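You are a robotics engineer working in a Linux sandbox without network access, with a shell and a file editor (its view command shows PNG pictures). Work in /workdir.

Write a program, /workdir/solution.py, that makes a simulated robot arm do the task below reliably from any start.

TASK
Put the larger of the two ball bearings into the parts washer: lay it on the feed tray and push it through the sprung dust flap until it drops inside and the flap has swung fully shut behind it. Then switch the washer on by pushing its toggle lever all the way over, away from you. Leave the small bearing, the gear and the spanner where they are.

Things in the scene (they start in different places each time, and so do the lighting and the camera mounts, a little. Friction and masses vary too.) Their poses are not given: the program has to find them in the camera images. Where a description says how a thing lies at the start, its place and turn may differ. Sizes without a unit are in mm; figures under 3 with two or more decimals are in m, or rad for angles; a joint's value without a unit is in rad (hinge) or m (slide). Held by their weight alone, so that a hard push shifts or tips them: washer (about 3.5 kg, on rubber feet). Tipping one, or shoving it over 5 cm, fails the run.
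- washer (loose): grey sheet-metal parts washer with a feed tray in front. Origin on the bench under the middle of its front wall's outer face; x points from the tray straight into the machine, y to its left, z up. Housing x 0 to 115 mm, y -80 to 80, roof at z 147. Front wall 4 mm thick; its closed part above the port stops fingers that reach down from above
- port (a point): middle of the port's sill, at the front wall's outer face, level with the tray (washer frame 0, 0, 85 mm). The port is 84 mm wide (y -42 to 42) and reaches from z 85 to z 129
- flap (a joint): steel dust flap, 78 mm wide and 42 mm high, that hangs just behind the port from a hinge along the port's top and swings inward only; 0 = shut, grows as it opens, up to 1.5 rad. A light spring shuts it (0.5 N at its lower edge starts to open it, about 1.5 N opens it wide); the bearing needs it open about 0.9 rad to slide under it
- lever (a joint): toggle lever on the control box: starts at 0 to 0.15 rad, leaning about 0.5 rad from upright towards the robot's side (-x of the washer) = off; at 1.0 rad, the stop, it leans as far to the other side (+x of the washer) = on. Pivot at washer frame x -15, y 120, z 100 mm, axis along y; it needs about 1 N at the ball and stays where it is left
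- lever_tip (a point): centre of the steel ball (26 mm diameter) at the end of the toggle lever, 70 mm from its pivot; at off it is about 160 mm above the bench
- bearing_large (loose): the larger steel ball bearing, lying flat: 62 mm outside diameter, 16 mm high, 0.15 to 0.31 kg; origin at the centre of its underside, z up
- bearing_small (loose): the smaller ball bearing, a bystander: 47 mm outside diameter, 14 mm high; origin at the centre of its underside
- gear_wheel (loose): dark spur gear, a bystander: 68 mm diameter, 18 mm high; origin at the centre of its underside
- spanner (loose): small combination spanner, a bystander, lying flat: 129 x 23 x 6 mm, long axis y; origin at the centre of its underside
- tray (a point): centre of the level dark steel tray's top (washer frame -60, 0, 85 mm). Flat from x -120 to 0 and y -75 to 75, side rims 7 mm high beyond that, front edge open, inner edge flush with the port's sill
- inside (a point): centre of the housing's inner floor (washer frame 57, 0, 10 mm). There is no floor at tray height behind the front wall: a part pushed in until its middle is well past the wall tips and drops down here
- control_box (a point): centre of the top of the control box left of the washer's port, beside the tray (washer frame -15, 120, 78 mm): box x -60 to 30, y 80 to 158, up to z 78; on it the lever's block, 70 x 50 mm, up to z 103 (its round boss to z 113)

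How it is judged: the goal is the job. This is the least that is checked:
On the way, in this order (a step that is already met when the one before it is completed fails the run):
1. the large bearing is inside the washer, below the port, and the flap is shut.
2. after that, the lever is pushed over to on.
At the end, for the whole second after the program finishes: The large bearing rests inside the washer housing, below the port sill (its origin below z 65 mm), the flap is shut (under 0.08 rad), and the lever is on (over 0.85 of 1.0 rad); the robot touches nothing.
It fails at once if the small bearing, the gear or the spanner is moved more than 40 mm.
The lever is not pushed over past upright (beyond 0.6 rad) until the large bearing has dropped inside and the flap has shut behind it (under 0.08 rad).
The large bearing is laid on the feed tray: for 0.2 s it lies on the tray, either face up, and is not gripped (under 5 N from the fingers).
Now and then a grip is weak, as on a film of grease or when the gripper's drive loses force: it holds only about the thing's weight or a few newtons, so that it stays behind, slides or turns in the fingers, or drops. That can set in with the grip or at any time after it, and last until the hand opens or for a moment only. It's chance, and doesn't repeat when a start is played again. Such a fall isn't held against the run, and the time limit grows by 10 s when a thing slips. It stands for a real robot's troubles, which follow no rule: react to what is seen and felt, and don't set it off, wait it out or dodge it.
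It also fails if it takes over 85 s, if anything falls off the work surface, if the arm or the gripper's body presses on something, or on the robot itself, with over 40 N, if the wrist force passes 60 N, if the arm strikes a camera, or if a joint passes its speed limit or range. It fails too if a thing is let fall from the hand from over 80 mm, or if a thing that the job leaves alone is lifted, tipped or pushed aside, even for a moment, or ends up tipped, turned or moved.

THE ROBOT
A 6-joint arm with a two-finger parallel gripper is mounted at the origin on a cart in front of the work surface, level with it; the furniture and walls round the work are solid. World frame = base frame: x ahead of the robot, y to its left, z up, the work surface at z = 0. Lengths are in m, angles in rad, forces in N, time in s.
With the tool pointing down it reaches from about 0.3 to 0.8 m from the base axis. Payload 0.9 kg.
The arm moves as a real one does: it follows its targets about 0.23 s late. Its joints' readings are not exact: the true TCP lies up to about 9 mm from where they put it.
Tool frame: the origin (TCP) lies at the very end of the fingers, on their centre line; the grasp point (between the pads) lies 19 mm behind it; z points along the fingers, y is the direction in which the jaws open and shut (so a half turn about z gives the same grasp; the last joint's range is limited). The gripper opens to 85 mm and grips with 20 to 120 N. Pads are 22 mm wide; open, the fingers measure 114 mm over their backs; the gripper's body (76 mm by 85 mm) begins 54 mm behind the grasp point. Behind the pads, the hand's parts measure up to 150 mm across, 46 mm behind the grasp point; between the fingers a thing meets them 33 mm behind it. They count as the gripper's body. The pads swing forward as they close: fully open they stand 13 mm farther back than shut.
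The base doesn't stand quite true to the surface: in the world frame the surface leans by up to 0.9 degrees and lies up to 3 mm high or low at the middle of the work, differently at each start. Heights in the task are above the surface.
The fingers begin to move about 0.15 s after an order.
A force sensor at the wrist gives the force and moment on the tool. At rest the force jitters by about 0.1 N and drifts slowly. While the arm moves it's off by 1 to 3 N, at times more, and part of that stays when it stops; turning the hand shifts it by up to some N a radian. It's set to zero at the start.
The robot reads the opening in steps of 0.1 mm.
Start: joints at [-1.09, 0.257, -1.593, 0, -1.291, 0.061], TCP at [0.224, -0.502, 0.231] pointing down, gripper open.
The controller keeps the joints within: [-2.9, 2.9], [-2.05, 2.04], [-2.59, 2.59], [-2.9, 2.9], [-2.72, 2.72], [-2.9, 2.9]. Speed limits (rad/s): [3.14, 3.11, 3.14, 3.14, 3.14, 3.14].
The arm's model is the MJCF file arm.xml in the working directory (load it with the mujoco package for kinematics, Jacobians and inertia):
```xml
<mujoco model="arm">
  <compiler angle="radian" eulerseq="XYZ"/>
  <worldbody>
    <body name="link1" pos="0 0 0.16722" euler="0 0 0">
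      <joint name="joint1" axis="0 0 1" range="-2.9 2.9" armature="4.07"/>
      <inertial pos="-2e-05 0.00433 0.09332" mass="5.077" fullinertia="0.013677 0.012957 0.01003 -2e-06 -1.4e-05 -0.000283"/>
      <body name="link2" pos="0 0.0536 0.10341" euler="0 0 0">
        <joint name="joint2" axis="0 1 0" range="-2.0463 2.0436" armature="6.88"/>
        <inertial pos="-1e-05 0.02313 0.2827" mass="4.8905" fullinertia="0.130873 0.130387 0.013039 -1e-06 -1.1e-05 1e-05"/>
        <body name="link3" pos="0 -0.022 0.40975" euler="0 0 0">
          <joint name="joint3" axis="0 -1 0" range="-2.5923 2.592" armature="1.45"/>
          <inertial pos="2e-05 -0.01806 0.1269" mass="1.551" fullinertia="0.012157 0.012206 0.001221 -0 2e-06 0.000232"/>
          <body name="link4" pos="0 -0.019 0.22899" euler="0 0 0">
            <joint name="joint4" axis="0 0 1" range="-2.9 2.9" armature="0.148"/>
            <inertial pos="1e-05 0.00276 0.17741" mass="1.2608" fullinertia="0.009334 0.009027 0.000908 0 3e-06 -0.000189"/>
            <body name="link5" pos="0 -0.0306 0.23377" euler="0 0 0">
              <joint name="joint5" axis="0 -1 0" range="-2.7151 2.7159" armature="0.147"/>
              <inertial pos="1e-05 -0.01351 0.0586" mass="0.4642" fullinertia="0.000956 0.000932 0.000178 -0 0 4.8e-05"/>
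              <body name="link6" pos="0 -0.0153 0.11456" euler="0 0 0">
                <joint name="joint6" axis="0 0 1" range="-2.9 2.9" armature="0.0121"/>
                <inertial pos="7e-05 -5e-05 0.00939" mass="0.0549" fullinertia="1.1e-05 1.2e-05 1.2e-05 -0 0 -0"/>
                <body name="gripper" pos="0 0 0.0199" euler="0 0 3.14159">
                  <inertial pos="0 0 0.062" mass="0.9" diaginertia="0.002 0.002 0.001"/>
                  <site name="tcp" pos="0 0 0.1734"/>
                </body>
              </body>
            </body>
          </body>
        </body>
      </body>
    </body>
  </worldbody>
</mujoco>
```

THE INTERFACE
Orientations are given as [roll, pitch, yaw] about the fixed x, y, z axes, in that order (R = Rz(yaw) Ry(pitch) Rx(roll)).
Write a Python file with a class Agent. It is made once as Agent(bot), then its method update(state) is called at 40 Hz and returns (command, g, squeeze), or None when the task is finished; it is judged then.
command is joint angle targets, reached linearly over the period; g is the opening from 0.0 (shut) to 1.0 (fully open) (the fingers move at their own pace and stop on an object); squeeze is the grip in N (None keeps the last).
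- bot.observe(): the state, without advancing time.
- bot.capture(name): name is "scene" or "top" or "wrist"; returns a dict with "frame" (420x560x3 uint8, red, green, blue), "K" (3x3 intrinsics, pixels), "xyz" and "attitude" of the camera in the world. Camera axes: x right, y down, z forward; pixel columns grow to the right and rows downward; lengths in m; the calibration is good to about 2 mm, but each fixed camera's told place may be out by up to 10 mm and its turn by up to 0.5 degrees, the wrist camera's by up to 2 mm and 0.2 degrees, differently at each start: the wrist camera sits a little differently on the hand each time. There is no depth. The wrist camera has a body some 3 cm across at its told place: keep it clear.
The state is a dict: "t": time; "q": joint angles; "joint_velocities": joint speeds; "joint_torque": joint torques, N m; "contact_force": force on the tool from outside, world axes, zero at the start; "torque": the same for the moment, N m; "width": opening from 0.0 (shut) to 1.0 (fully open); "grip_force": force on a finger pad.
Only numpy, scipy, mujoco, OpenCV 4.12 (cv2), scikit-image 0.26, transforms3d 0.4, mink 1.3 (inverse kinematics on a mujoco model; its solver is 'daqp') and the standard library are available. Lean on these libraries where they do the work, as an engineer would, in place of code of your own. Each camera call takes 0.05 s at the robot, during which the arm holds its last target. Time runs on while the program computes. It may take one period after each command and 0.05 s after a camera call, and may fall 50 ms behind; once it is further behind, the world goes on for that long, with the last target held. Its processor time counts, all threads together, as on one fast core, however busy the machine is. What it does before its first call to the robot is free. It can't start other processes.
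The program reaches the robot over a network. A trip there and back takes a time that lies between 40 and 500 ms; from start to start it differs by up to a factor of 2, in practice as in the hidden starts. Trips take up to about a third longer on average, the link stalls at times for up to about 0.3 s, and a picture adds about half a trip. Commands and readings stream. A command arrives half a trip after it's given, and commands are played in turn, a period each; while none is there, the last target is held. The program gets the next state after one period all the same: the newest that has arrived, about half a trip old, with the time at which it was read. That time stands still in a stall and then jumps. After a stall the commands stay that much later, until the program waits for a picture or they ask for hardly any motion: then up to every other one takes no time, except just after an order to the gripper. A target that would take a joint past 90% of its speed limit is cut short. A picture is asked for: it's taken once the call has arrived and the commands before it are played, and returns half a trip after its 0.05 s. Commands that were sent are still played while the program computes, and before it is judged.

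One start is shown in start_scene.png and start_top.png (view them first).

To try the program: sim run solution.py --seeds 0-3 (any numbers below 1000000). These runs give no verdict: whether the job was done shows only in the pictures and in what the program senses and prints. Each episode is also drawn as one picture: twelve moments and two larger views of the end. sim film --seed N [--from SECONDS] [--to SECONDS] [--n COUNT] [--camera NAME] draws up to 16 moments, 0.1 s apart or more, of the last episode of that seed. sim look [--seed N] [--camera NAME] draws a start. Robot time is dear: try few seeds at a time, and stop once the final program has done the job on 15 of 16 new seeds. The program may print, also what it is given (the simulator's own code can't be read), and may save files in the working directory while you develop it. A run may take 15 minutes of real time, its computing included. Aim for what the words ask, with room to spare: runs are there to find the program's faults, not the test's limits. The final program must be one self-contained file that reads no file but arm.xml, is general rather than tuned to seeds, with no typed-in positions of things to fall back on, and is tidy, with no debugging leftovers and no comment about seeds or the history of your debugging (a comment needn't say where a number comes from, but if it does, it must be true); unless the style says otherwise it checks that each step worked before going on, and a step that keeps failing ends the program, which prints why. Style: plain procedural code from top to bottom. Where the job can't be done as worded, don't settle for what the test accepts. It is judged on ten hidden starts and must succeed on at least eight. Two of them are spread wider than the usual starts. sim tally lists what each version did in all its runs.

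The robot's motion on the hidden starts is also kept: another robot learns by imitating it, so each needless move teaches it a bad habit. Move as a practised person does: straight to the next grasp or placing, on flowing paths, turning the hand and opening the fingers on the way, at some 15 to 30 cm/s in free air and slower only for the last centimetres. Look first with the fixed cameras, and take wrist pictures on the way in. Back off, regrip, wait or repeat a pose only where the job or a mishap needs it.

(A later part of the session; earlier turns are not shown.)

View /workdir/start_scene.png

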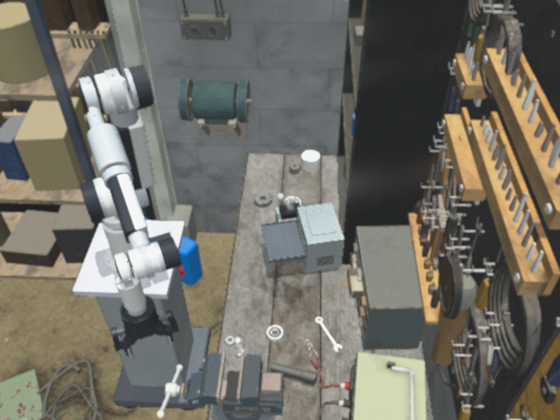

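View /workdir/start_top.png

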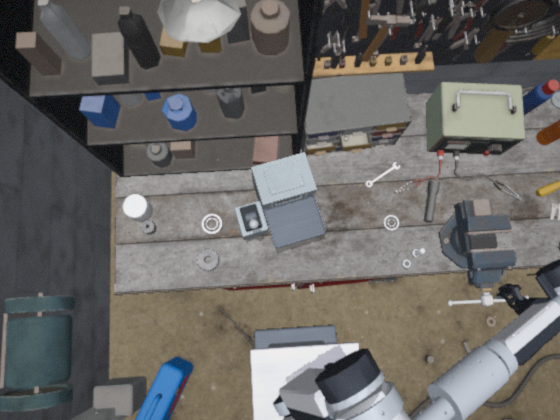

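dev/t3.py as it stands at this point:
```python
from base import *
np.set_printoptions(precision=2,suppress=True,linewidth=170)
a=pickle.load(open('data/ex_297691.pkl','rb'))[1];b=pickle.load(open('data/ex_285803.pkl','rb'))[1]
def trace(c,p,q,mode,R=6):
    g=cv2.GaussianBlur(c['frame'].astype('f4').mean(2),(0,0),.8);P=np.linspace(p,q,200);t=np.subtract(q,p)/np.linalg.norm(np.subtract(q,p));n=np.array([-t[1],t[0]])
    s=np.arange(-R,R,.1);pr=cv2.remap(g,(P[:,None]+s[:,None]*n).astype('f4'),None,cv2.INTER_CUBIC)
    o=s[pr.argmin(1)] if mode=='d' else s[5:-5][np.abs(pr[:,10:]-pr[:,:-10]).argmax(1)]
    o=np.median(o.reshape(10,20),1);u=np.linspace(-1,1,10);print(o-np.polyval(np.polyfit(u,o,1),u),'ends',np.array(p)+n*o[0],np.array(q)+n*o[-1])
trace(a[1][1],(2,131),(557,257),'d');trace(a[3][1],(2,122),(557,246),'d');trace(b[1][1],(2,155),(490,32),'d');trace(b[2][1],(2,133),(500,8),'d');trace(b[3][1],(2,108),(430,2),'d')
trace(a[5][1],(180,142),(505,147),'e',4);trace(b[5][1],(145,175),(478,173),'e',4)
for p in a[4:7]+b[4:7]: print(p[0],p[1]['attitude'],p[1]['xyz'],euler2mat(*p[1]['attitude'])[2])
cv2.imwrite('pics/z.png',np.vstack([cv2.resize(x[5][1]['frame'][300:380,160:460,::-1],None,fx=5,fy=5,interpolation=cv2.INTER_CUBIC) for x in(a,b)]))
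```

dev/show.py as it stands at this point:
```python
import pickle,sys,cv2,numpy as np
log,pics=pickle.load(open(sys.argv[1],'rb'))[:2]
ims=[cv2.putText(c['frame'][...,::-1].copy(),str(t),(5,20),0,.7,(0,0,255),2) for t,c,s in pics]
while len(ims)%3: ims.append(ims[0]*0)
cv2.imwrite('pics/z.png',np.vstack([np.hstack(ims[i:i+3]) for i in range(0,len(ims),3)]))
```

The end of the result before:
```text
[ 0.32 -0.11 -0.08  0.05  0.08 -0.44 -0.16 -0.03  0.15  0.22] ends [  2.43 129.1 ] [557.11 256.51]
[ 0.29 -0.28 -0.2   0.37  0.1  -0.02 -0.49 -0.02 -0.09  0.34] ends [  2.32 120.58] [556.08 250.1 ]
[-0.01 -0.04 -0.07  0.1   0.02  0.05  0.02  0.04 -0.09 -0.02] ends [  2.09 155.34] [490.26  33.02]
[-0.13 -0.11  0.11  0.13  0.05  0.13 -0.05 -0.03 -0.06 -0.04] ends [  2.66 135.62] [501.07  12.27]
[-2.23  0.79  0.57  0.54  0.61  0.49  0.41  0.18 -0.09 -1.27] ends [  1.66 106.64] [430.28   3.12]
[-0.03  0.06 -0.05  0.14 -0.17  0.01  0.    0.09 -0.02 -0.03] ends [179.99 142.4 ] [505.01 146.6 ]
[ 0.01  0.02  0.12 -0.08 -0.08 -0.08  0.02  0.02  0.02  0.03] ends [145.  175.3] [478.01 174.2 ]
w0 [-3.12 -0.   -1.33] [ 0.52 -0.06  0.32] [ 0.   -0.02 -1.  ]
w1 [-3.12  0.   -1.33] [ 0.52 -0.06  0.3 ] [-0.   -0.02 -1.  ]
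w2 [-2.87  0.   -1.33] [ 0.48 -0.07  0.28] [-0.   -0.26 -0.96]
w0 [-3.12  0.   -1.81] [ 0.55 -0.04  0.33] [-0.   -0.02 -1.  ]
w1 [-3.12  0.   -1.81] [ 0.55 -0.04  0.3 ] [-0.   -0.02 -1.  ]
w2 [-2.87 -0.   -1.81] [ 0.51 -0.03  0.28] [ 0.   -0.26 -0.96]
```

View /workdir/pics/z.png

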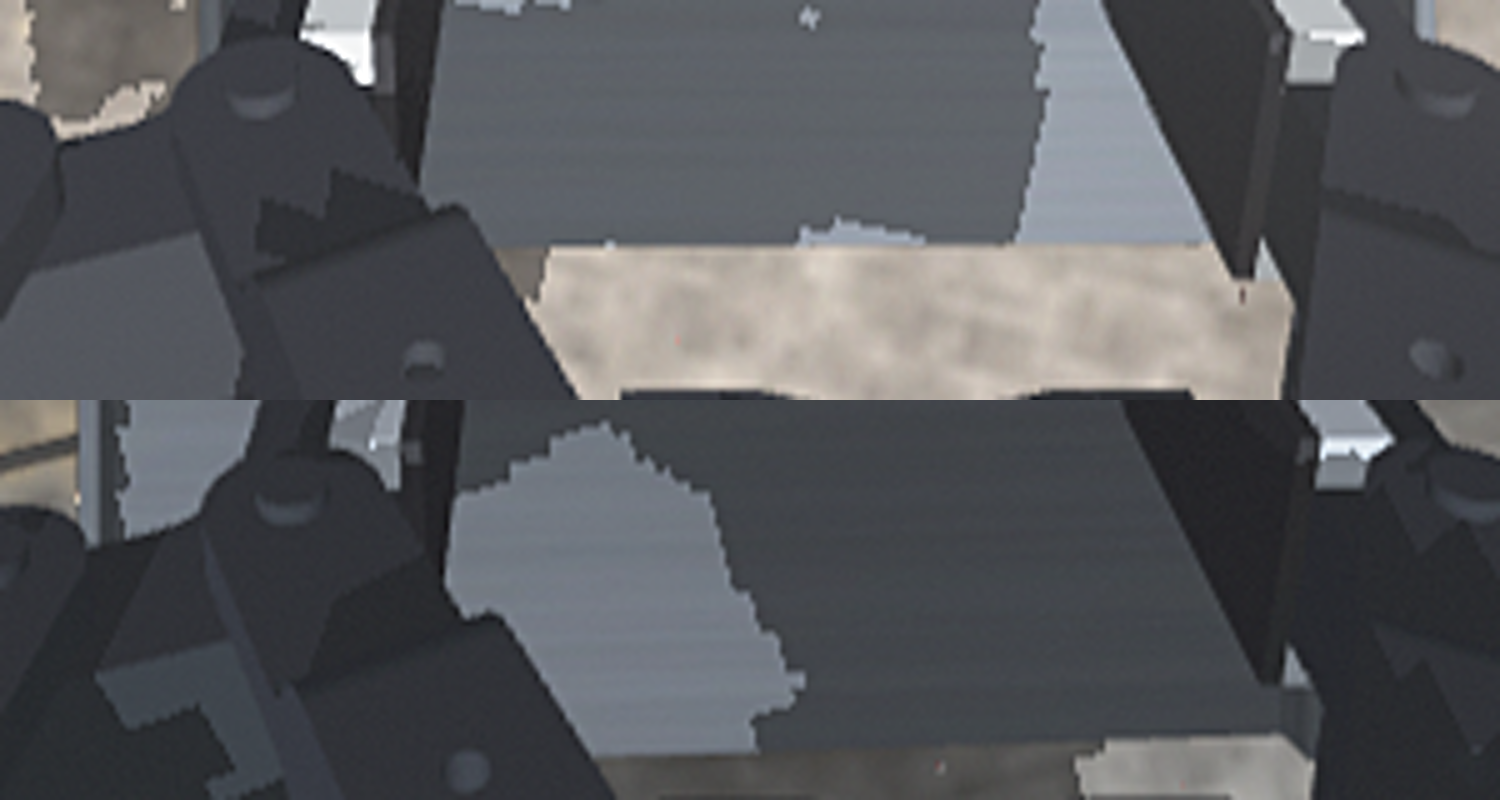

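```bash
cd /workdir; cat > solution.py <<'E'
"""Feed the large bearing into the parts washer, then switch the washer on.

Lengths are in m, angles in rad. A thing's pose is [x, y, z, roll, pitch, yaw]. A hand pose is
[x, y, z, yaw, tilt, opening]: the TCP, the heading of the camera's side of the hand, how far the
fingers point from straight down towards that heading, and the gap between the pads.
Steps that move the arm are generators that yield one command per control period.
"""
from itertools import product
from types import SimpleNamespace

import cv2
import mink
import mujoco
import numpy as np
from scipy.ndimage import convolve1d
from scipy.optimize import least_squares
from scipy.signal.windows import hann
from transforms3d.euler import euler2mat

X, Y, Z = np.eye(3)

# Robot
PERIOD = 0.025
OPEN = 0.085
SQUEEZE = 60.0
PAD_HALF = 0.011
TILT = 0.35                # the wrist camera looks straight down and stays near the fingers
SHOULDER_Z = 0.271
WRIST_TO_TCP = 0.308
MIN_FOLD = 0.27            # shoulder-to-wrist distance that keeps the elbow off its limit
REACH_X = 0.69             # the hand keeps in front of the furniture behind the work
FAST, BRISK, SLOW, CREEP = 0.30, 0.18, 0.06, 0.012

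# Things
BEARING_R, BEARING_H = 0.031, 0.016
TRAY_Z = 0.085
LEVER_PIVOT = np.array([-0.015, 0.120, 0.100])
LEVER_LENGTH, BALL_R = 0.070, 0.013
WASHER_BOXES = np.array([  # low and high corners: housing, tray, rims, control box, block, lever
    [[0, -80, 0], [115, 80, 149]], [[-120, -78, 0], [0, 78, 85]],
    [[-120, -78, 0], [0, -75, 92]], [[-120, 75, 0], [0, 78, 92]],
    [[-60, 80, 0], [30, 158, 78]], [[-50, 95, 0], [20, 145, 113]],
    [[-62, 107, 100], [-15, 133, 179]]]) / 1000
WASHER_TOPS = np.array([   # x0, x1, y0, y1, z: roof, tray, control box, block
    [0, 115, -80, 80, 147], [-120, 0, -78, 78, 90],
    [-60, 30, 80, 158, 78], [-50, 20, 95, 145, 103]]) / 1000

# Job
LAY_SPOT = np.array([-0.045, 0.0, TRAY_Z])
SKIM = 0.003               # gap between the fingertips and the surface below them
PUSH_OPENING = 0.018       # two fingertips a little apart keep the bearing centred
TRIES = 4


class Failed(Exception):
    """The job can't go on; the message says why."""


# ---------------------------------------------------------------- geometry

def to_world(pose, points):
    return np.asarray(points) @ euler2mat(*pose[3:6]).T + pose[:3]


def to_local(pose, points):
    return (np.asarray(points) - pose[:3]) @ euler2mat(*pose[3:6])


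def project(shot, points):
    pixels = (points - shot["xyz"]) @ (euler2mat(*shot["attitude"]) @ np.transpose(shot["K"]))
    return pixels[..., :2] / pixels[..., 2:]


def sample(image, pixels):
    return cv2.remap(image, pixels.astype(np.float32), None, cv2.INTER_LINEAR,
                     borderMode=cv2.BORDER_REPLICATE)


def grey(shot):
    return shot["frame"].mean(axis=2, dtype=np.float32)


def plane_grid(xs, ys, z):
    """World points of a level plane: rows run along x, columns along y."""
    return np.dstack(np.meshgrid(xs, ys, [z], indexing="ij"))


def unit(vectors):
    return vectors / np.linalg.norm(vectors, axis=-1, keepdims=True)


def circle(count):
    angles = np.linspace(0, 2 * np.pi, count, endpoint=False)
    return np.c_[np.cos(angles), np.sin(angles), np.zeros(count)]


def ball_centre(lever):
    """Centre of the lever's ball in the washer's frame."""
    return LEVER_PIVOT + LEVER_LENGTH * (np.sin(lever - 0.5) * X + np.cos(lever - 0.5) * Z)


# ---------------------------------------------------------------- edge models
# A model is points on level edges, their outward normals and the sign of the change in
# brightness along the normal (0: either).

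def straight_edges(edges):
    points, normals, signs = [], [], []
    for start, end, normal, sign in edges:
        count = int(np.linalg.norm(np.subtract(end, start)) / 4)
        points.append(np.linspace(start, end, count) / 1000)
        normals += [normal] * count
        signs += [sign] * count
    return np.vstack(points), np.array(normals), np.array(signs)


WASHER_EDGES = straight_edges([
    ((0, -75, 146), (0, 75, 146), -X, 0), ((115, -75, 146), (115, 75, 146), X, 0),
    ((4, 80, 146), (111, 80, 146), Y, 0), ((4, -80, 146), (111, -80, 146), -Y, 0),
    ((-120, -72, 85), (-120, 72, 85), -X, 0), ((-60, 85, 77), (-60, 153, 77), -X, 0),
    ((-50, 99, 102), (-50, 141, 102), -X, 1), ((20, 99, 102), (20, 141, 102), X, 1),
    ((-46, 145, 102), (16, 145, 102), Y, 1)])

RACE_RADII = (0.031, 0.025, 0.0186, 0.015)   # rims of the bright outer and inner races
BEARING_EDGES = (np.vstack([circle(48) * r + BEARING_H * Z for r in RACE_RADII]),
                 np.tile(circle(48), (4, 1)), np.repeat([-1, 1, -1, 1], 48))


def snap_edges(shot, model, pose, span, lifts=(0.0,)):
    """Shift a pose, by up to span sideways, to where the model meets the most edges."""
    points, normals, signs = model
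    soft = cv2.GaussianBlur(np.log(grey(shot) + 30), (0, 0), 2)
    gradient = np.dstack([cv2.Sobel(soft, -1, 1, 0), cv2.Sobel(soft, -1, 0, 1)])
    steps = np.arange(-span, span + 1e-6, 0.002)
    shifts = np.array(list(product(steps, steps, lifts)))
    world = to_world(pose, points)
    across = unit(project(shot, to_world(pose, points + 1e-3 * normals)) - project(shot, world))
    slope = (sample(gradient, project(shot, world + shifts[:, None])) * across).sum(axis=2)
    score = np.minimum(np.where(signs == 0, np.abs(slope), slope * signs), 0.5).sum(axis=1)
    return np.r_[pose[:3] + shifts[score.argmax()], pose[3:]]


def measure_edges(shot, image, model, pose, reach):
    """Find each model point's edge within reach pixels: pixels, normals, in view, found."""
    points, normals, signs = model
    pixels = project(shot, to_world(pose, points))
    along = unit(project(shot, to_world(pose, points + 1e-3 * np.cross(Z, normals))) - pixels)
    across = np.c_[-along[:, 1], along[:, 0]]
    steps = np.arange(-reach - 0.75, reach + 0.76, 0.25)
    line = pixels[:, None] + across[:, None] * steps[:, None]
    profile = np.mean([sample(image, line + k * along[:, None]) for k in (-1.5, 0, 1.5)], axis=0)
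    change, steps = profile[:, 6:] - profile[:, :-6], steps[3:-3]
    strength = np.where(signs[:, None] == 0, np.sqrt((change ** 2).mean(axis=2)),
                        change.mean(axis=2) * signs[:, None])
    best = (strength * (1 - 0.4 * (steps / reach) ** 2)).argmax(axis=1)
    peak = strength[np.arange(len(best)), best]
    weight = np.maximum(strength - 0.6 * peak[:, None], 0) * (abs(steps - steps[best, None]) <= 1.5)
    offset = weight @ steps / (weight.sum(axis=1) + 1e-9)
    in_view = ((pixels > 2) & (pixels < np.array(image.shape[1::-1]) - 3)).all(axis=1)
    return pixels + across * offset[:, None], across, in_view, in_view & (peak > 0.05)


def fit_edges(shot, model, guess, spread, reaches):
    """Refine a pose; also returns the share of the model in view that lies on an edge."""
    image = np.log(shot["frame"].astype(np.float32) + 30)
    spread, change = np.array(spread), np.zeros(6)

    def misfit(trial):
        pixels = project(shot, to_world(guess + trial * spread, model[0]))
        return ((pixels - targets) * across).sum(axis=1)[found]

    for reach in reaches:
        targets, across, in_view, found = measure_edges(shot, image, model,
                                                        guess + change * spread, reach)
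        change = least_squares(lambda trial: np.r_[misfit(trial), 0.7 * trial], change,
                               loss="cauchy", f_scale=max(0.6, reach / 3), max_nfev=5).x
    support = np.sum(abs(misfit(change)) < 1) / max(in_view.sum(), len(in_view) / 2)
    return guess + change * spread, support


# ---------------------------------------------------------------- finding things

def find_washer(shot):
    """Search the top picture for the washer's four level rectangles."""
    cell, margin = 0.004, 44
    xs, ys = np.arange(0.18, 0.9, cell), np.arange(-0.55, 0.6, cell)
    image, gradients = grey(shot), []
    for z in WASHER_TOPS[:, 4]:
        plan = sample(image, project(shot, plane_grid(xs, ys, z)))
        plan = np.log(cv2.GaussianBlur(plan, (0, 0), 0.7) + 15)
        gradients.append((cv2.Sobel(plan, -1, 0, 1), cv2.Sobel(plan, -1, 1, 0)))
    rows, columns, candidates = len(xs) - 2 * margin, len(ys) - 2 * margin, []
    for yaw in np.arange(-0.78, 0.79, 0.06):
        c, s = np.float32(np.cos(yaw)), np.float32(np.sin(yaw))
        score = np.zeros((rows, columns), np.float32)
        for (x0, x1, y0, y1, _), (gx, gy) in zip(WASHER_TOPS, gradients):
            edge = np.minimum(abs(gx * c + gy * s), 0.64) - np.minimum(abs(gy * c - gx * s), 0.64)
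            for response, start, end in ((edge, (x0, y0), (x0, y1)), (edge, (x1, y0), (x1, y1)),
                                         (-edge, (x0, y0), (x1, y0)), (-edge, (x0, y1), (x1, y1))):
                side = np.linspace(start, end, 14)[1:-1] @ [[c, s], [-s, c]]
                for i, j in np.rint(side / cell).astype(int) + margin:
                    score += response[i:i + rows, j:j + columns]
        _, best, _, (j, i) = cv2.minMaxLoc(score)
        candidates.append((best, xs[i + margin], ys[j + margin], yaw))
    _, x, y, yaw = max(candidates)
    washer, support = fit_edges(shot, WASHER_EDGES, np.array([x, y, 0, 0, 0, yaw]),
                                [0.01, 0.01, 1e-4, 1e-4, 1e-4, 0.1], (2, 1.5))
    return washer if support > 0.6 else None


def refine_washer(shot, washer):
    """The washer's pose from a wrist picture, or None."""
    guess = snap_edges(shot, WASHER_EDGES, washer, 0.016, np.arange(-0.012, 0.013, 0.004))
    washer, support = fit_edges(shot, WASHER_EDGES, guess, [0.01, 0.01, 0.01, 0.03, 0.02, 0.03],
                                (9, 5, 3, 2))
    return washer if support > 0.5 else None


def match_bearing(shot, xs, ys, z):
    """Best match of the large bearing's two races, lying at height z: score and pose."""
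    def band_pass(plan):
        return cv2.GaussianBlur(plan, (0, 0), 0.7) - cv2.GaussianBlur(plan, (0, 0), 3)

    cell, half = 0.0015, 23
    xs, ys = np.arange(*xs, cell), np.arange(*ys, cell)
    radius = np.hypot(*np.mgrid[-40:41, -40:41]) * cell
    races = np.float32([0, 0.8, 0.25, 1, 0])[np.digitize(radius, RACE_RADII[::-1])]
    template = band_pass(cv2.GaussianBlur(races, (0, 0), 1.2))[40 - half:41 + half, 40 - half:41 + half]
    plan = sample(grey(shot), project(shot, plane_grid(xs, ys, z + BEARING_H)))
    score = cv2.matchTemplate(band_pass(plan), template, cv2.TM_CCOEFF_NORMED)
    _, best, _, (j, i) = cv2.minMaxLoc(score)
    return best, np.array([xs[i + half], ys[j + half], z, 0, 0, 0])


def find_bearing(shot, washer, levels):
    """Search a picture for the large bearing on surfaces at the given heights above the bench."""
    score, bearing = max((match_bearing(shot, (0.27, 0.75), (-0.52, 0.57), washer[2] + z)
                          for z in levels), key=lambda match: match[0])
    return bearing if score > 0.6 else None


def refine_bearing(shot, bearing, span):
    """The bearing's pose from a wrist picture, or None."""
    guess = snap_edges(shot, BEARING_EDGES, bearing, span, (-0.008, 0, 0.008))
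    bearing, support = fit_edges(shot, BEARING_EDGES, guess, [0.01, 0.01, 0.01, 0.02, 0.02, 1e-4],
                                 (4, 2, 2))
    return bearing if support > 0.6 else None


def find_clutter(shot, washer, bearing):
    """Points on the things round the bearing in the top picture: bright steel and dull discs."""
    cell = 0.003
    steps = np.arange(-0.15, 0.15, cell)
    grid = plane_grid(bearing[0] + steps, bearing[1] + steps, bearing[2] + BEARING_H)
    plan = sample(grey(shot), project(shot, grid))
    distance = np.linalg.norm(grid[..., :2] - bearing[:2], axis=2)
    taken = plan > (np.median(plan) + np.percentile(plan[distance < BEARING_R], 90)) / 2

    soft = np.log(cv2.GaussianBlur(plan, (0, 0), 0.7) + 15)
    gx, gy = cv2.Sobel(soft, -1, 0, 1), cv2.Sobel(soft, -1, 1, 0)
    roundness = np.zeros_like(plan)
    for c, s, _ in circle(32):
        edge = np.minimum(abs(gx * c + gy * s), 0.3) - np.minimum(abs(gy * c - gx * s), 0.3)
        roundness += np.roll(edge, (-round(10.6 * c), -round(10.6 * s)), axis=(0, 1)) / 32
    discs = (roundness > 0.08) & (distance > 0.055)
    taken |= cv2.distanceTransform(np.uint8(~discs), cv2.DIST_L2, 5) < 0.034 / cell

    on_bench = box_distance(to_local(washer, grid)) > 0.012
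    return grid[taken & on_bench & (distance > BEARING_R + 0.006) & (distance < 0.11)]


# ---------------------------------------------------------------- the hand

def hand_rotation(yaw, tilt):
    return euler2mat(np.pi, -tilt, yaw)


def setback(opening):
    """How far the fingertips stand behind the TCP: the pads swing on 57 mm links."""
    return 0.057 - np.sqrt(0.057 ** 2 - (opening / 2 - 0.005) ** 2)


def hand_pose(point, yaw, opening, across=0.0):
    """Hand pose that puts the fingertips at point: their middle, or front (across = 1) or rear
    (across = -1) corners. The hand stands more upright where the arm would fold too tightly."""
    for tilt in np.linspace(TILT, 0, 15):
        rotation = hand_rotation(yaw, tilt)
        tcp = point + rotation @ [-across * PAD_HALF, 0, setback(opening)]
        if np.linalg.norm(tcp - WRIST_TO_TCP * rotation[:, 2] - SHOULDER_Z * Z) > MIN_FOLD:
            break
    return np.r_[tcp, yaw, tilt, opening]


def moved(pose, shift=0.0, opening=None):
    return np.r_[pose[:3] + shift, pose[3:5], pose[5] if opening is None else opening]


def hand_points(pose):
    """World points on the outline of the fingers, knuckles, body and camera."""
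    half, tip = pose[5] / 2, -setback(pose[5])
    sections = [(0.011, half + 0.008, tip), (0.011, half + 0.015, tip - 0.02),
                (0.014, half + 0.024, tip - 0.04), (0.02, 0.075, -0.065), (0.02, 0.07, -0.09),
                (0.038, 0.043, -0.073), (0.038, 0.043, -0.11), (0.04, 0.043, -0.15)]
    points = [(i * x, j * y, z) for x, y, z in sections for i in (-1, 0, 1) for j in (-1, 1)]
    points += [(0.038, 0, -0.073), (-0.038, 0, -0.073)]
    points = np.vstack([points, [0.084, -0.018, -0.144] + 0.017 * np.vstack([np.eye(3), -np.eye(3)])])
    return points @ hand_rotation(*pose[3:5]).T + pose[:3]


def box_distance(local):
    """Distance from points in the washer's frame to the washer."""
    local = local[..., None, :]
    outside = np.maximum(np.maximum(WASHER_BOXES[:, 0] - local, local - WASHER_BOXES[:, 1]), 0)
    return np.linalg.norm(outside, axis=-1).min(axis=-1)


def clearance(points, washer):
    return min(box_distance(to_local(washer, points)).min(), REACH_X + 0.01 - points[:, 0].max())


def grasp_pose(bearing, yaw):
    """Open hand that will hold the bearing low between its pads once they close."""
    rear_corner = bearing[:3] + SKIM * Z + euler2mat(0, 0, yaw) @ (-0.008 * X)
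    return moved(hand_pose(rear_corner, yaw, 2 * BEARING_R, across=-1), opening=OPEN)


def choose_yaw(bearing, washer, clutter):
    """The heading nearest the washer's own from which the hand has room to grasp."""
    def cost(yaw):
        grasp = grasp_pose(bearing, yaw)
        points = np.vstack([hand_points(moved(grasp, h * Z)) for h in (0.01, 0.04, 0.07, 0.1)])
        room = clearance(points, washer)
        if len(clutter):
            fingers = hand_points(grasp)[:12, None, :2]
            room = min(room, np.linalg.norm(fingers - clutter[:, :2], axis=2).min() + 0.005)
        return abs(yaw - washer[5]) + 300 * max(0.018 - room, 0)

    return min(np.arange(-1.8, 1.81, 0.15) + washer[5], key=cost)


def route(start, goal, washer, lowest=0.0, loaded=False):
    """Legs of the shortest arch from start to goal that clears the washer."""
    span = max(np.linalg.norm(goal[:2] - start[:2]), 1e-3)
    lowest = max(lowest, start[2], goal[2])
    arches = []
    for height, climb, sink in product(np.linspace(lowest, max(lowest, 0.22), 4),
                                       (0.1, 0.05, 0.0), (0.08, 0.04, 0.0)):
        up = start + (goal - start) * min(climb / span, 0.5)
        down = goal + (start - goal) * min(sink / span, 0.5)
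        up[2] = down[2] = height
        arches.append(np.array([start, up, down, goal]))
    arches.sort(key=lambda arch: np.linalg.norm(np.diff(arch[:, :3], axis=0), axis=1).sum())

    def room(poses):
        points = [hand_points(pose) for pose in poses]
        if loaded:
            points += [pose[:3] + BEARING_R * circle(12) for pose in poses]
        return clearance(np.vstack(points), washer)

    needed = min(0.02, 0.9 * room([start, goal]))
    for arch in arches:
        if all(room(np.linspace(a, b, 2 + int(np.linalg.norm(b[:3] - a[:3]) / 0.02))) >= needed
               for a, b in zip(arch, arch[1:])):
            break
    return [(arch[1], FAST), (arch[2], FAST), (goal, BRISK)]


# ---------------------------------------------------------------- motion

def connect(bot):
    arm = mink.Configuration(mujoco.MjModel.from_xml_path("arm.xml"))
    rig = SimpleNamespace(bot=bot, arm=arm, sensed=mink.Configuration(arm.model),
                          task=mink.FrameTask("tcp", "site", 1.0, 0.3),
                          limits=[mink.ConfigurationLimit(arm.model),
                                  mink.VelocityLimit(arm.model, {f"joint{i + 1}": 2.2 for i in range(6)})],
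                          state=bot.observe(), gripping=False)
    arm.update(np.array(rig.state["q"]))
    frame = arm.get_transform_frame_to_world("tcp", "site").as_matrix()
    rig.pose = np.r_[frame[:3, 3], np.arctan2(frame[1, 0], frame[0, 0]), 0.0, OPEN]
    return rig


def sensed_tcp(rig):
    rig.sensed.update(np.array(rig.state["q"]))
    return rig.sensed.get_transform_frame_to_world("tcp", "site").translation()


def gap(rig):
    return rig.state["width"] * OPEN


def holds_bearing(rig):
    return abs(gap(rig) - 2 * BEARING_R) < 0.005


def step(rig, pose):
    rotation = mink.SO3.from_matrix(hand_rotation(*pose[3:5]))
    rig.task.set_target(mink.SE3.from_rotation_and_translation(rotation, pose[:3]))
    velocity = mink.solve_ik(rig.arm, [rig.task], PERIOD, "daqp", 1e-6, limits=rig.limits)
    rig.arm.integrate_inplace(velocity, PERIOD)
    rig.pose = pose
    rig.state = yield rig.arm.q.copy(), 0.0 if rig.gripping else min(pose[5] / OPEN, 1.0), SQUEEZE


def glide(rig, legs, stop=None):
    """Flow through (hand pose, speed) legs with rounded corners. False if stop() cut it short."""
    poses = np.array([rig.pose] + [pose for pose, _ in legs])
    durations = [max(np.linalg.norm(change[:3]) / speed, abs(change[3:5]).max() / 1.2,
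                     abs(change[5]) / 0.12, 1e-3)
                 for change, (_, speed) in zip(np.diff(poses, axis=0), legs)]
    knots = np.r_[0, np.cumsum(durations)]
    times = np.arange(-4 * PERIOD, knots[-1] + 6 * PERIOD, PERIOD)
    path = np.column_stack([np.interp(times, knots, column) for column in poses.T])
    window = hann(13)[1:-1]
    for pose in convolve1d(path, window / window.sum(), axis=0, mode="nearest"):
        yield from step(rig, pose)
        if stop and stop():
            return False
    return True


def wait(rig, done, timeout):
    """Hold the target until done(). False if that takes longer than timeout."""
    for _ in range(round(timeout / PERIOD)):
        if done():
            return True
        yield from step(rig, rig.pose)
    return done()


def arrived(rig, tolerance):
    return np.linalg.norm(sensed_tcp(rig) - rig.pose[:3]) < tolerance


def resistance(rig, direction, limit):
    """A test for a force of more than limit that, from now on, opposes motion along direction."""
    before = np.array(rig.state["contact_force"])
    return lambda: (before - rig.state["contact_force"]) @ direction > limit


def ease_off(rig, direction):
    """Take the target back to just short of where the hand met something."""
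    yield from glide(rig, [(np.r_[sensed_tcp(rig) - 0.001 * direction, rig.pose[3:]], FAST)])


# ---------------------------------------------------------------- steps of the job
E
cat > dev/t4.py <<'E'
import sys,pickle,glob,time;sys.path.insert(0,'.')
import solution as S
from solution import *
np.set_printoptions(precision=1,suppress=True,linewidth=170)
_f=S.fit_edges
def f(*a):
    r=_f(*a);print('   sup %.2f'%r[1],end='');return r
S.fit_edges=f
for fn in('data/ex_297691.pkl','data/ex_285803.pkl'):
    pics=pickle.load(open(fn,'rb'))[1];top=pics[0][1];w=find_washer(top);b=find_bearing(top,w,[0]);print(w*1e3,b*1e3)
    for tag,c,s in pics:
        t=time.process_time()
        if tag[0]=='b': print(tag,refine_bearing(c,b,.024)*1e3,time.process_time()-t)
        if tag[0] in'wl': r=refine_washer(c,w);print(tag,r if r is None else (r*1e3,to_world(r,LAY_SPOT)*1e3),time.process_time()-t)
ims=[]
for fn in sorted(glob.glob('data/cap*')):
    top=pickle.load(open(fn,'rb'))['top'];t=time.process_time();w=find_washer(top);b=find_bearing(top,w,[0]);cl=find_clutter(top,w,b);yaw=choose_yaw(b,w,cl)
    g=grasp_pose(b,yaw);r=route(np.array([.224,-.502,.231,-1.15,0,.085]),moved(g,.07*Z),w)
    t1=time.process_time();r2=route(moved(g,.03*Z,.062),hand_pose(to_world(w,[-.05,0,.15]),w[5],.062),w,loaded=True)
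    print(' dyaw %.2f'%(yaw-w[5]),'t %.2f %.2f'%(t1-t,time.process_time()-t1),to_local(w,b[:3])*1e3,[to_local(w,x[0][:3])*1e3 for x in r2[:2]])
    st=np.arange(.13,-.13,-.001);im=sample(top['frame'],project(top,plane_grid(b[0]+st,b[1]+st,.016)))[...,::-1].copy()
    for p,col in[(cl,(0,0,255)),(hand_points(g),(0,255,0))]:
        for q in p: cv2.circle(im,(int((b[1]+.13-q[1])*1e3),int((b[0]+.13-q[0])*1e3)),0 if col[2] else 1,col,-1)
    ims.append(im)
cv2.imwrite('pics/z.png',np.vstack([np.hstack(ims[i:i+6]) for i in range(0,24,6)]))
E
python dev/t4.py
```

View /workdir/pics/z.png

```text
   sup 0.99[540.1 -73.   -0.    0.   -0.  218.8] [447. 257.  -0.   0.   0.   0.]
   sup 1.00b0 [455.1 251.6   4.7   4.8  -3.7   0. ] 0.08536667700000011
   sup 1.00b1 [455.  251.7   4.7   8.   -1.3   0. ] 0.06763139099999993
   sup 1.00b2 [454.8 251.8   4.8   9.6   2.1   0. ] 0.05295299099999995
   sup 0.86w0 (array([549.9, -78.9,   2.3,  29.4,   9.8, 232.4]), array([507.5, -91.5,  87.7])) 0.06532966000000018
   sup 0.81w1 (array([550.2, -78.7,   2.5,  28.9,   7.6, 232.7]), array([507.6, -91.4,  87.8])) 0.06259804700000005
   sup 0.44w2 None 0.05845328599999999
   sup 0.78l (array([548.4, -76.2,   0.6,  36.5,  29.8, 231. ]), array([507.8, -89. ,  86.8])) 0.0628893049999999
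   sup 0.98[ 565.3  -65.1    0.     0.    -0.  -251.7] [576.  189.5   0.    0.    0.    0. ]
   sup 0.99b0 [570.8 195.1   7.7   7.4  -0.4  -0. ] 0.04410181799999968
   sup 0.97b1 [570.7 195.1   8.    8.5  -5.   -0. ] 0.044580168999999614
   sup 0.84b2 [570.7 195.2   8.2  11.2  -9.5   0. ] 0.045574218000000055
   sup 0.89w0 (array([ 566.2,  -55.2,    4.7,   43. ,   -6.7, -233.2]), array([521. , -48.2,  89.3])) 0.05769391699999993
   sup 0.39w1 None 0.05585789200000013
   sup 0.83w2 (array([ 565.8,  -54. ,    4.8,   43.7,   -5.6, -231.1]), array([520.7, -47.2,  89.4])) 0.05821838200000018
   sup 0.81l (array([ 566.7,  -53.5,    5.8,   48.2,  -11.3, -233.9]), array([521.1, -46.8,  90.2])) 0.0598909729999999
   sup 0.99 dyaw -0.00 t 0.12 0.04 [-19.2 342.3  -0. ] [array([-24.4, 242.8, 220. ]), array([-40.2,  79.6, 220. ])]
   sup 0.99 dyaw -0.00 t 0.12 0.03 [ -6.2 403.1  -0. ] [array([-13.1, 303.7, 194.7]), array([-43.3,  39.7, 194.7])]
   sup 1.00 dyaw -0.00 t 0.14 0.04 [ 21.5 398.3   0. ] [array([  7.7, 300. , 220. ]), array([-33.3,  78.7, 220. ])]
   sup 1.00 dyaw 0.30 t 0.15 0.03 [-97.  301.3   0. ] [array([-78. , 203.7, 194.7]), array([-53.7,  39.6, 194.7])]
   sup 0.98 dyaw 0.60 t 0.14 0.05 [ 32.  394.9  -0. ] [array([ 15.1, 299.5, 194.7]), array([-39.6,  39.1, 194.7])]
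   sup 0.98 dyaw 0.90 t 0.14 0.03 [-84.8 289.5   0. ] [array([-70.4, 193.7, 194.7]), array([-52.5,  39.7, 194.7])]
   sup 0.97 dyaw -0.00 t 0.14 0.03 [-206.5  262.5   -0. ] [array([-151.4,  176.3,  194.7]), array([-88.4,  69. , 194.7])]
   sup 0.97 dyaw -0.00 t 0.16 0.04 [-45.1 333.4  -0. ] [array([-42.8, 233.4, 194.7]), array([-47. ,  40. , 194.7])]
   sup 0.99 dyaw -0.00 t 0.14 0.03 [-58.  295.3   0. ] [array([-51.6, 195.4, 194.7]), array([-48.6,  40. , 194.7])]
   sup 1.00 dyaw 0.15 t 0.16 0.04 [-92.8 224.5   0. ] [array([-79.5, 176. , 220. ]), array([-62. ,  78.7, 220. ])]
   sup 0.94 dyaw 0.30 t 0.13 0.04 [ 95.1 255.8  -0. ] [array([ 49.7, 170.4, 220. ]), array([-28. ,  34.7, 220. ])]
   sup 0.93 dyaw 0.90 t 0.12 0.02 [   8.8 -175.6    0. ] [array([  -4.7, -124.8,  169.4]), array([-47.8,   0. , 169.4])]
   sup 0.95 dyaw -0.00 t 0.15 0.03 [ 31.1 269.    0. ] [array([ 20.7, 221.2, 194.7]), array([-36. ,  38.2, 194.7])]
   sup 0.92 dyaw 0.60 t 0.15 0.00 [-138.3 -192.2   -0. ] [array([-93. , -98.7, 144.1]), array([-64.5, -36.4, 144.1])]
   sup 0.99 dyaw 0.75 t 0.15 0.04 [ 79.6 381.   -0. ] [array([ 50.7, 289.4, 194.7]), array([-35. ,  37.9, 194.7])]
   sup 1.00 dyaw 0.15 t 0.15 0.05 [-35.6 381.2  -0. ] [array([-35.5, 281.9, 220. ]), array([-44.3,  79.9, 220. ])]
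   sup 0.98 dyaw 1.05 t 0.18 0.03 [-53.1 249.2  -0. ] [array([-50.2, 203.1, 220. ]), array([-48.8,  80. , 220. ])]
   sup 0.99 dyaw -0.00 t 0.12 0.03 [-76.2 371.9  -0. ] [array([-65.3, 272.1, 194.7]), array([-50.4,  39.9, 194.7])]
   sup 0.95 dyaw -0.60 t 0.12 0.01 [ -40.2 -337.8    0. ] [array([ -39.8, -240.4,  169.4]), array([-45.2, -80. , 169.4])]
   sup 0.89 dyaw -0.15 t 0.13 0.03 [-72.4 223.6  -0. ] [array([-63.5, 173.2, 220. ]), array([-55. ,  79.7, 220. ])]
   sup 1.00 dyaw 1.20 t 0.12 0.01 [ -81.6 -128.3    0. ] [array([ -80. , -124.1,  144.1]), array([-63.9, -62.1, 144.1])]
   sup 0.96 dyaw 0.60 t 0.12 0.03 [-118.  324.   -0.] [array([-94.3, 228.5, 194.7]), array([-55.8,  39.2, 194.7])]
   sup 0.99 dyaw 1.80 t 0.13 0.02 [  15.7 -167.2    0. ] [array([  -3.2, -116.2,  194.7]), array([-33.5, -37.3, 194.7])]
   sup 1.00 dyaw -0.00 t 0.12 0.03 [ 59.1 426.5  -0. ] [array([ 38.3, 329.7, 194.7]), array([-37.7,  38.7, 194.7])]
```

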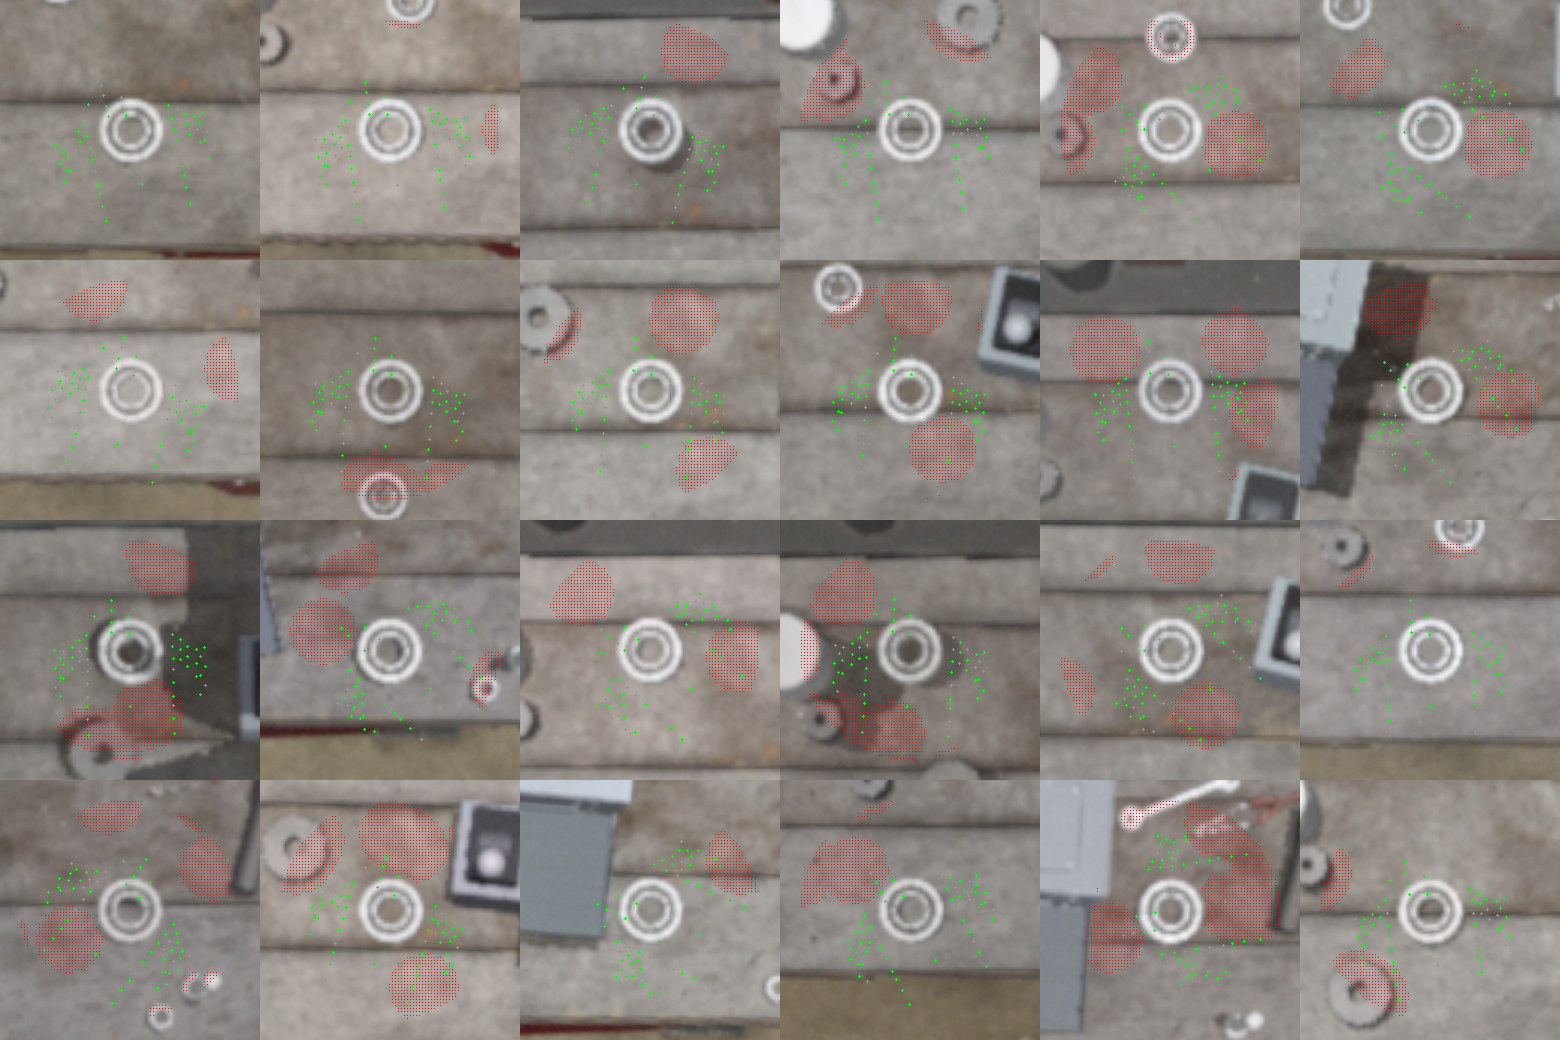

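```bash
cd /workdir; cat > dev/t5.py <<'E'
import sys,pickle,glob,time;sys.path.insert(0,'.')
import solution as S
from solution import *
np.set_printoptions(precision=1,suppress=True,linewidth=170)
ims=[]
def draw(c,p):
    im=c['frame'][...,::-1].copy()
    for u in project(c,to_world(p,WASHER_EDGES[0])): cv2.circle(im,tuple(np.rint(u).astype(int)),1,(0,0,255),-1)
    return im
for fn,k in(('data/ex_297691.pkl',6),('data/ex_285803.pkl',5)):
    pics=pickle.load(open(fn,'rb'))[1];top=pics[0][1];w=find_washer(top);c=pics[k][1]
    g=snap_edges(c,WASHER_EDGES,w,.016,np.arange(-.012,.013,.004));p,s=fit_edges(c,WASHER_EDGES,g,[0.01, 0.01, 0.01, 0.03, 0.02, 0.03],(9,5,3,2));print(g*1e3,p*1e3,s)
    ims.append(np.hstack([draw(c,g),draw(c,p)]))
cv2.imwrite('pics/z.png',np.vstack(ims))
for fn in sorted(glob.glob('data/cap*')):
    top=pickle.load(open(fn,'rb'))['top'];xs=np.arange(.33,.68,.003);ys=np.arange(-.4,.46,.003)
    plan=sample(grey(top),project(top,plane_grid(xs,ys,.017)))
    soft = np.log(cv2.GaussianBlur(plan, (0, 0), 0.7) + 15)
    gx, gy = cv2.Sobel(soft, -1, 0, 1), cv2.Sobel(soft, -1, 1, 0)
    r = np.zeros_like(plan)
    for c, s, _ in circle(32):
        edge = np.minimum(abs(gx * c + gy * s), 0.25) - np.minimum(abs(gy * c - gx * s), 0.25)
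        for R,wt in((10.6,1/48),(3.2,.5/48)): r += np.roll(edge, (-round(R * c), -round(R * s)), axis=(0, 1)) *wt
    o=[]
    for _ in range(5):
        i,j=np.unravel_index(r.argmax(),r.shape);o.append('%.3f(%.2f,%.2f)'%(r.max(),xs[i],ys[j]));r[max(i-14,0):i+14,max(j-14,0):j+14]=0
    print(*o)
E
python dev/t5.py
```

View /workdir/pics/z.png

```text
[548.1 -83.    8.    0.   -0.  218.8] [549.5 -83.4   8.4  11.8  -6.5 223.8] 0.44155844155844154
[ 563.3  -61.1   12.     0.    -0.  -251.7] [ 562.4  -59.6   11.3   10.2    6.7 -247.1] 0.39375
0.136(0.45,0.26) 0.118(0.50,-0.30) 0.086(0.50,0.03) 0.083(0.40,-0.34) 0.080(0.60,0.33)
0.158(0.44,0.32) 0.104(0.58,0.31) 0.097(0.42,-0.27) 0.086(0.51,-0.20) 0.076(0.60,0.05)
0.128(0.57,0.24) 0.100(0.40,0.37) 0.079(0.59,0.16) 0.075(0.51,-0.32) 0.072(0.47,-0.03)
0.118(0.60,0.33) 0.111(0.48,0.38) 0.094(0.53,-0.30) 0.075(0.41,-0.35) 0.071(0.54,0.21)
0.176(0.53,0.36) 0.116(0.50,-0.26) 0.094(0.54,0.07) 0.077(0.42,-0.04) 0.076(0.60,0.17)
0.166(0.47,0.27) 0.124(0.46,-0.29) 0.092(0.53,0.10) 0.090(0.59,0.35) 0.078(0.38,-0.32)
0.171(0.42,0.31) 0.124(0.50,-0.29) 0.100(0.58,0.37) 0.080(0.41,-0.35) 0.074(0.59,0.14)
0.155(0.54,0.26) 0.123(0.50,-0.31) 0.085(0.56,0.05) 0.080(0.59,0.11) 0.079(0.44,0.05)
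0.159(0.52,0.25) 0.115(0.46,-0.31) 0.105(0.59,0.36) 0.087(0.53,0.45) 0.077(0.55,0.07)
0.138(0.50,0.24) 0.104(0.48,-0.30) 0.096(0.57,0.13) 0.088(0.61,0.31) 0.087(0.53,0.46)
0.140(0.62,0.33) 0.127(0.44,-0.23) 0.091(0.41,0.35) 0.080(0.38,-0.31) 0.078(0.54,0.46)
0.110(0.52,-0.20) 0.092(0.43,0.30) 0.087(0.57,0.33) 0.082(0.38,-0.32) 0.078(0.56,0.10)
0.111(0.46,0.25) 0.098(0.57,0.22) 0.088(0.46,-0.33) 0.079(0.58,-0.39) 0.073(0.37,-0.32)
0.163(0.42,-0.22) 0.106(0.65,0.34) 0.105(0.46,0.10) 0.076(0.61,0.45) 0.075(0.42,-0.35)
0.136(0.60,0.31) 0.124(0.47,-0.31) 0.093(0.52,0.04) 0.082(0.42,0.32) 0.077(0.40,-0.38)
0.135(0.60,0.36) 0.126(0.46,0.32) 0.083(0.55,-0.15) 0.081(0.37,-0.33) 0.075(0.58,0.11)
0.143(0.58,0.19) 0.119(0.51,0.36) 0.089(0.37,-0.32) 0.082(0.60,-0.40) 0.077(0.52,0.30)
0.172(0.43,0.36) 0.123(0.48,-0.29) 0.089(0.41,-0.39) 0.087(0.53,0.45) 0.082(0.50,0.11)
0.126(0.51,0.27) 0.123(0.48,-0.30) 0.083(0.53,0.17) 0.079(0.41,-0.38) 0.077(0.56,0.35)
0.157(0.52,0.23) 0.130(0.59,0.33) 0.092(0.45,-0.28) 0.080(0.58,-0.40) 0.076(0.57,0.13)
0.148(0.44,-0.19) 0.108(0.59,0.32) 0.079(0.58,-0.40) 0.078(0.45,0.05) 0.077(0.53,0.05)
0.157(0.40,0.41) 0.113(0.45,-0.23) 0.090(0.59,0.27) 0.080(0.46,0.22) 0.072(0.37,-0.32)
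0.142(0.51,-0.29) 0.089(0.46,0.29) 0.085(0.60,0.28) 0.080(0.50,-0.01) 0.071(0.61,0.16)
0.120(0.50,0.33) 0.109(0.42,0.40) 0.098(0.47,-0.29) 0.084(0.46,0.01) 0.077(0.38,-0.32)
```

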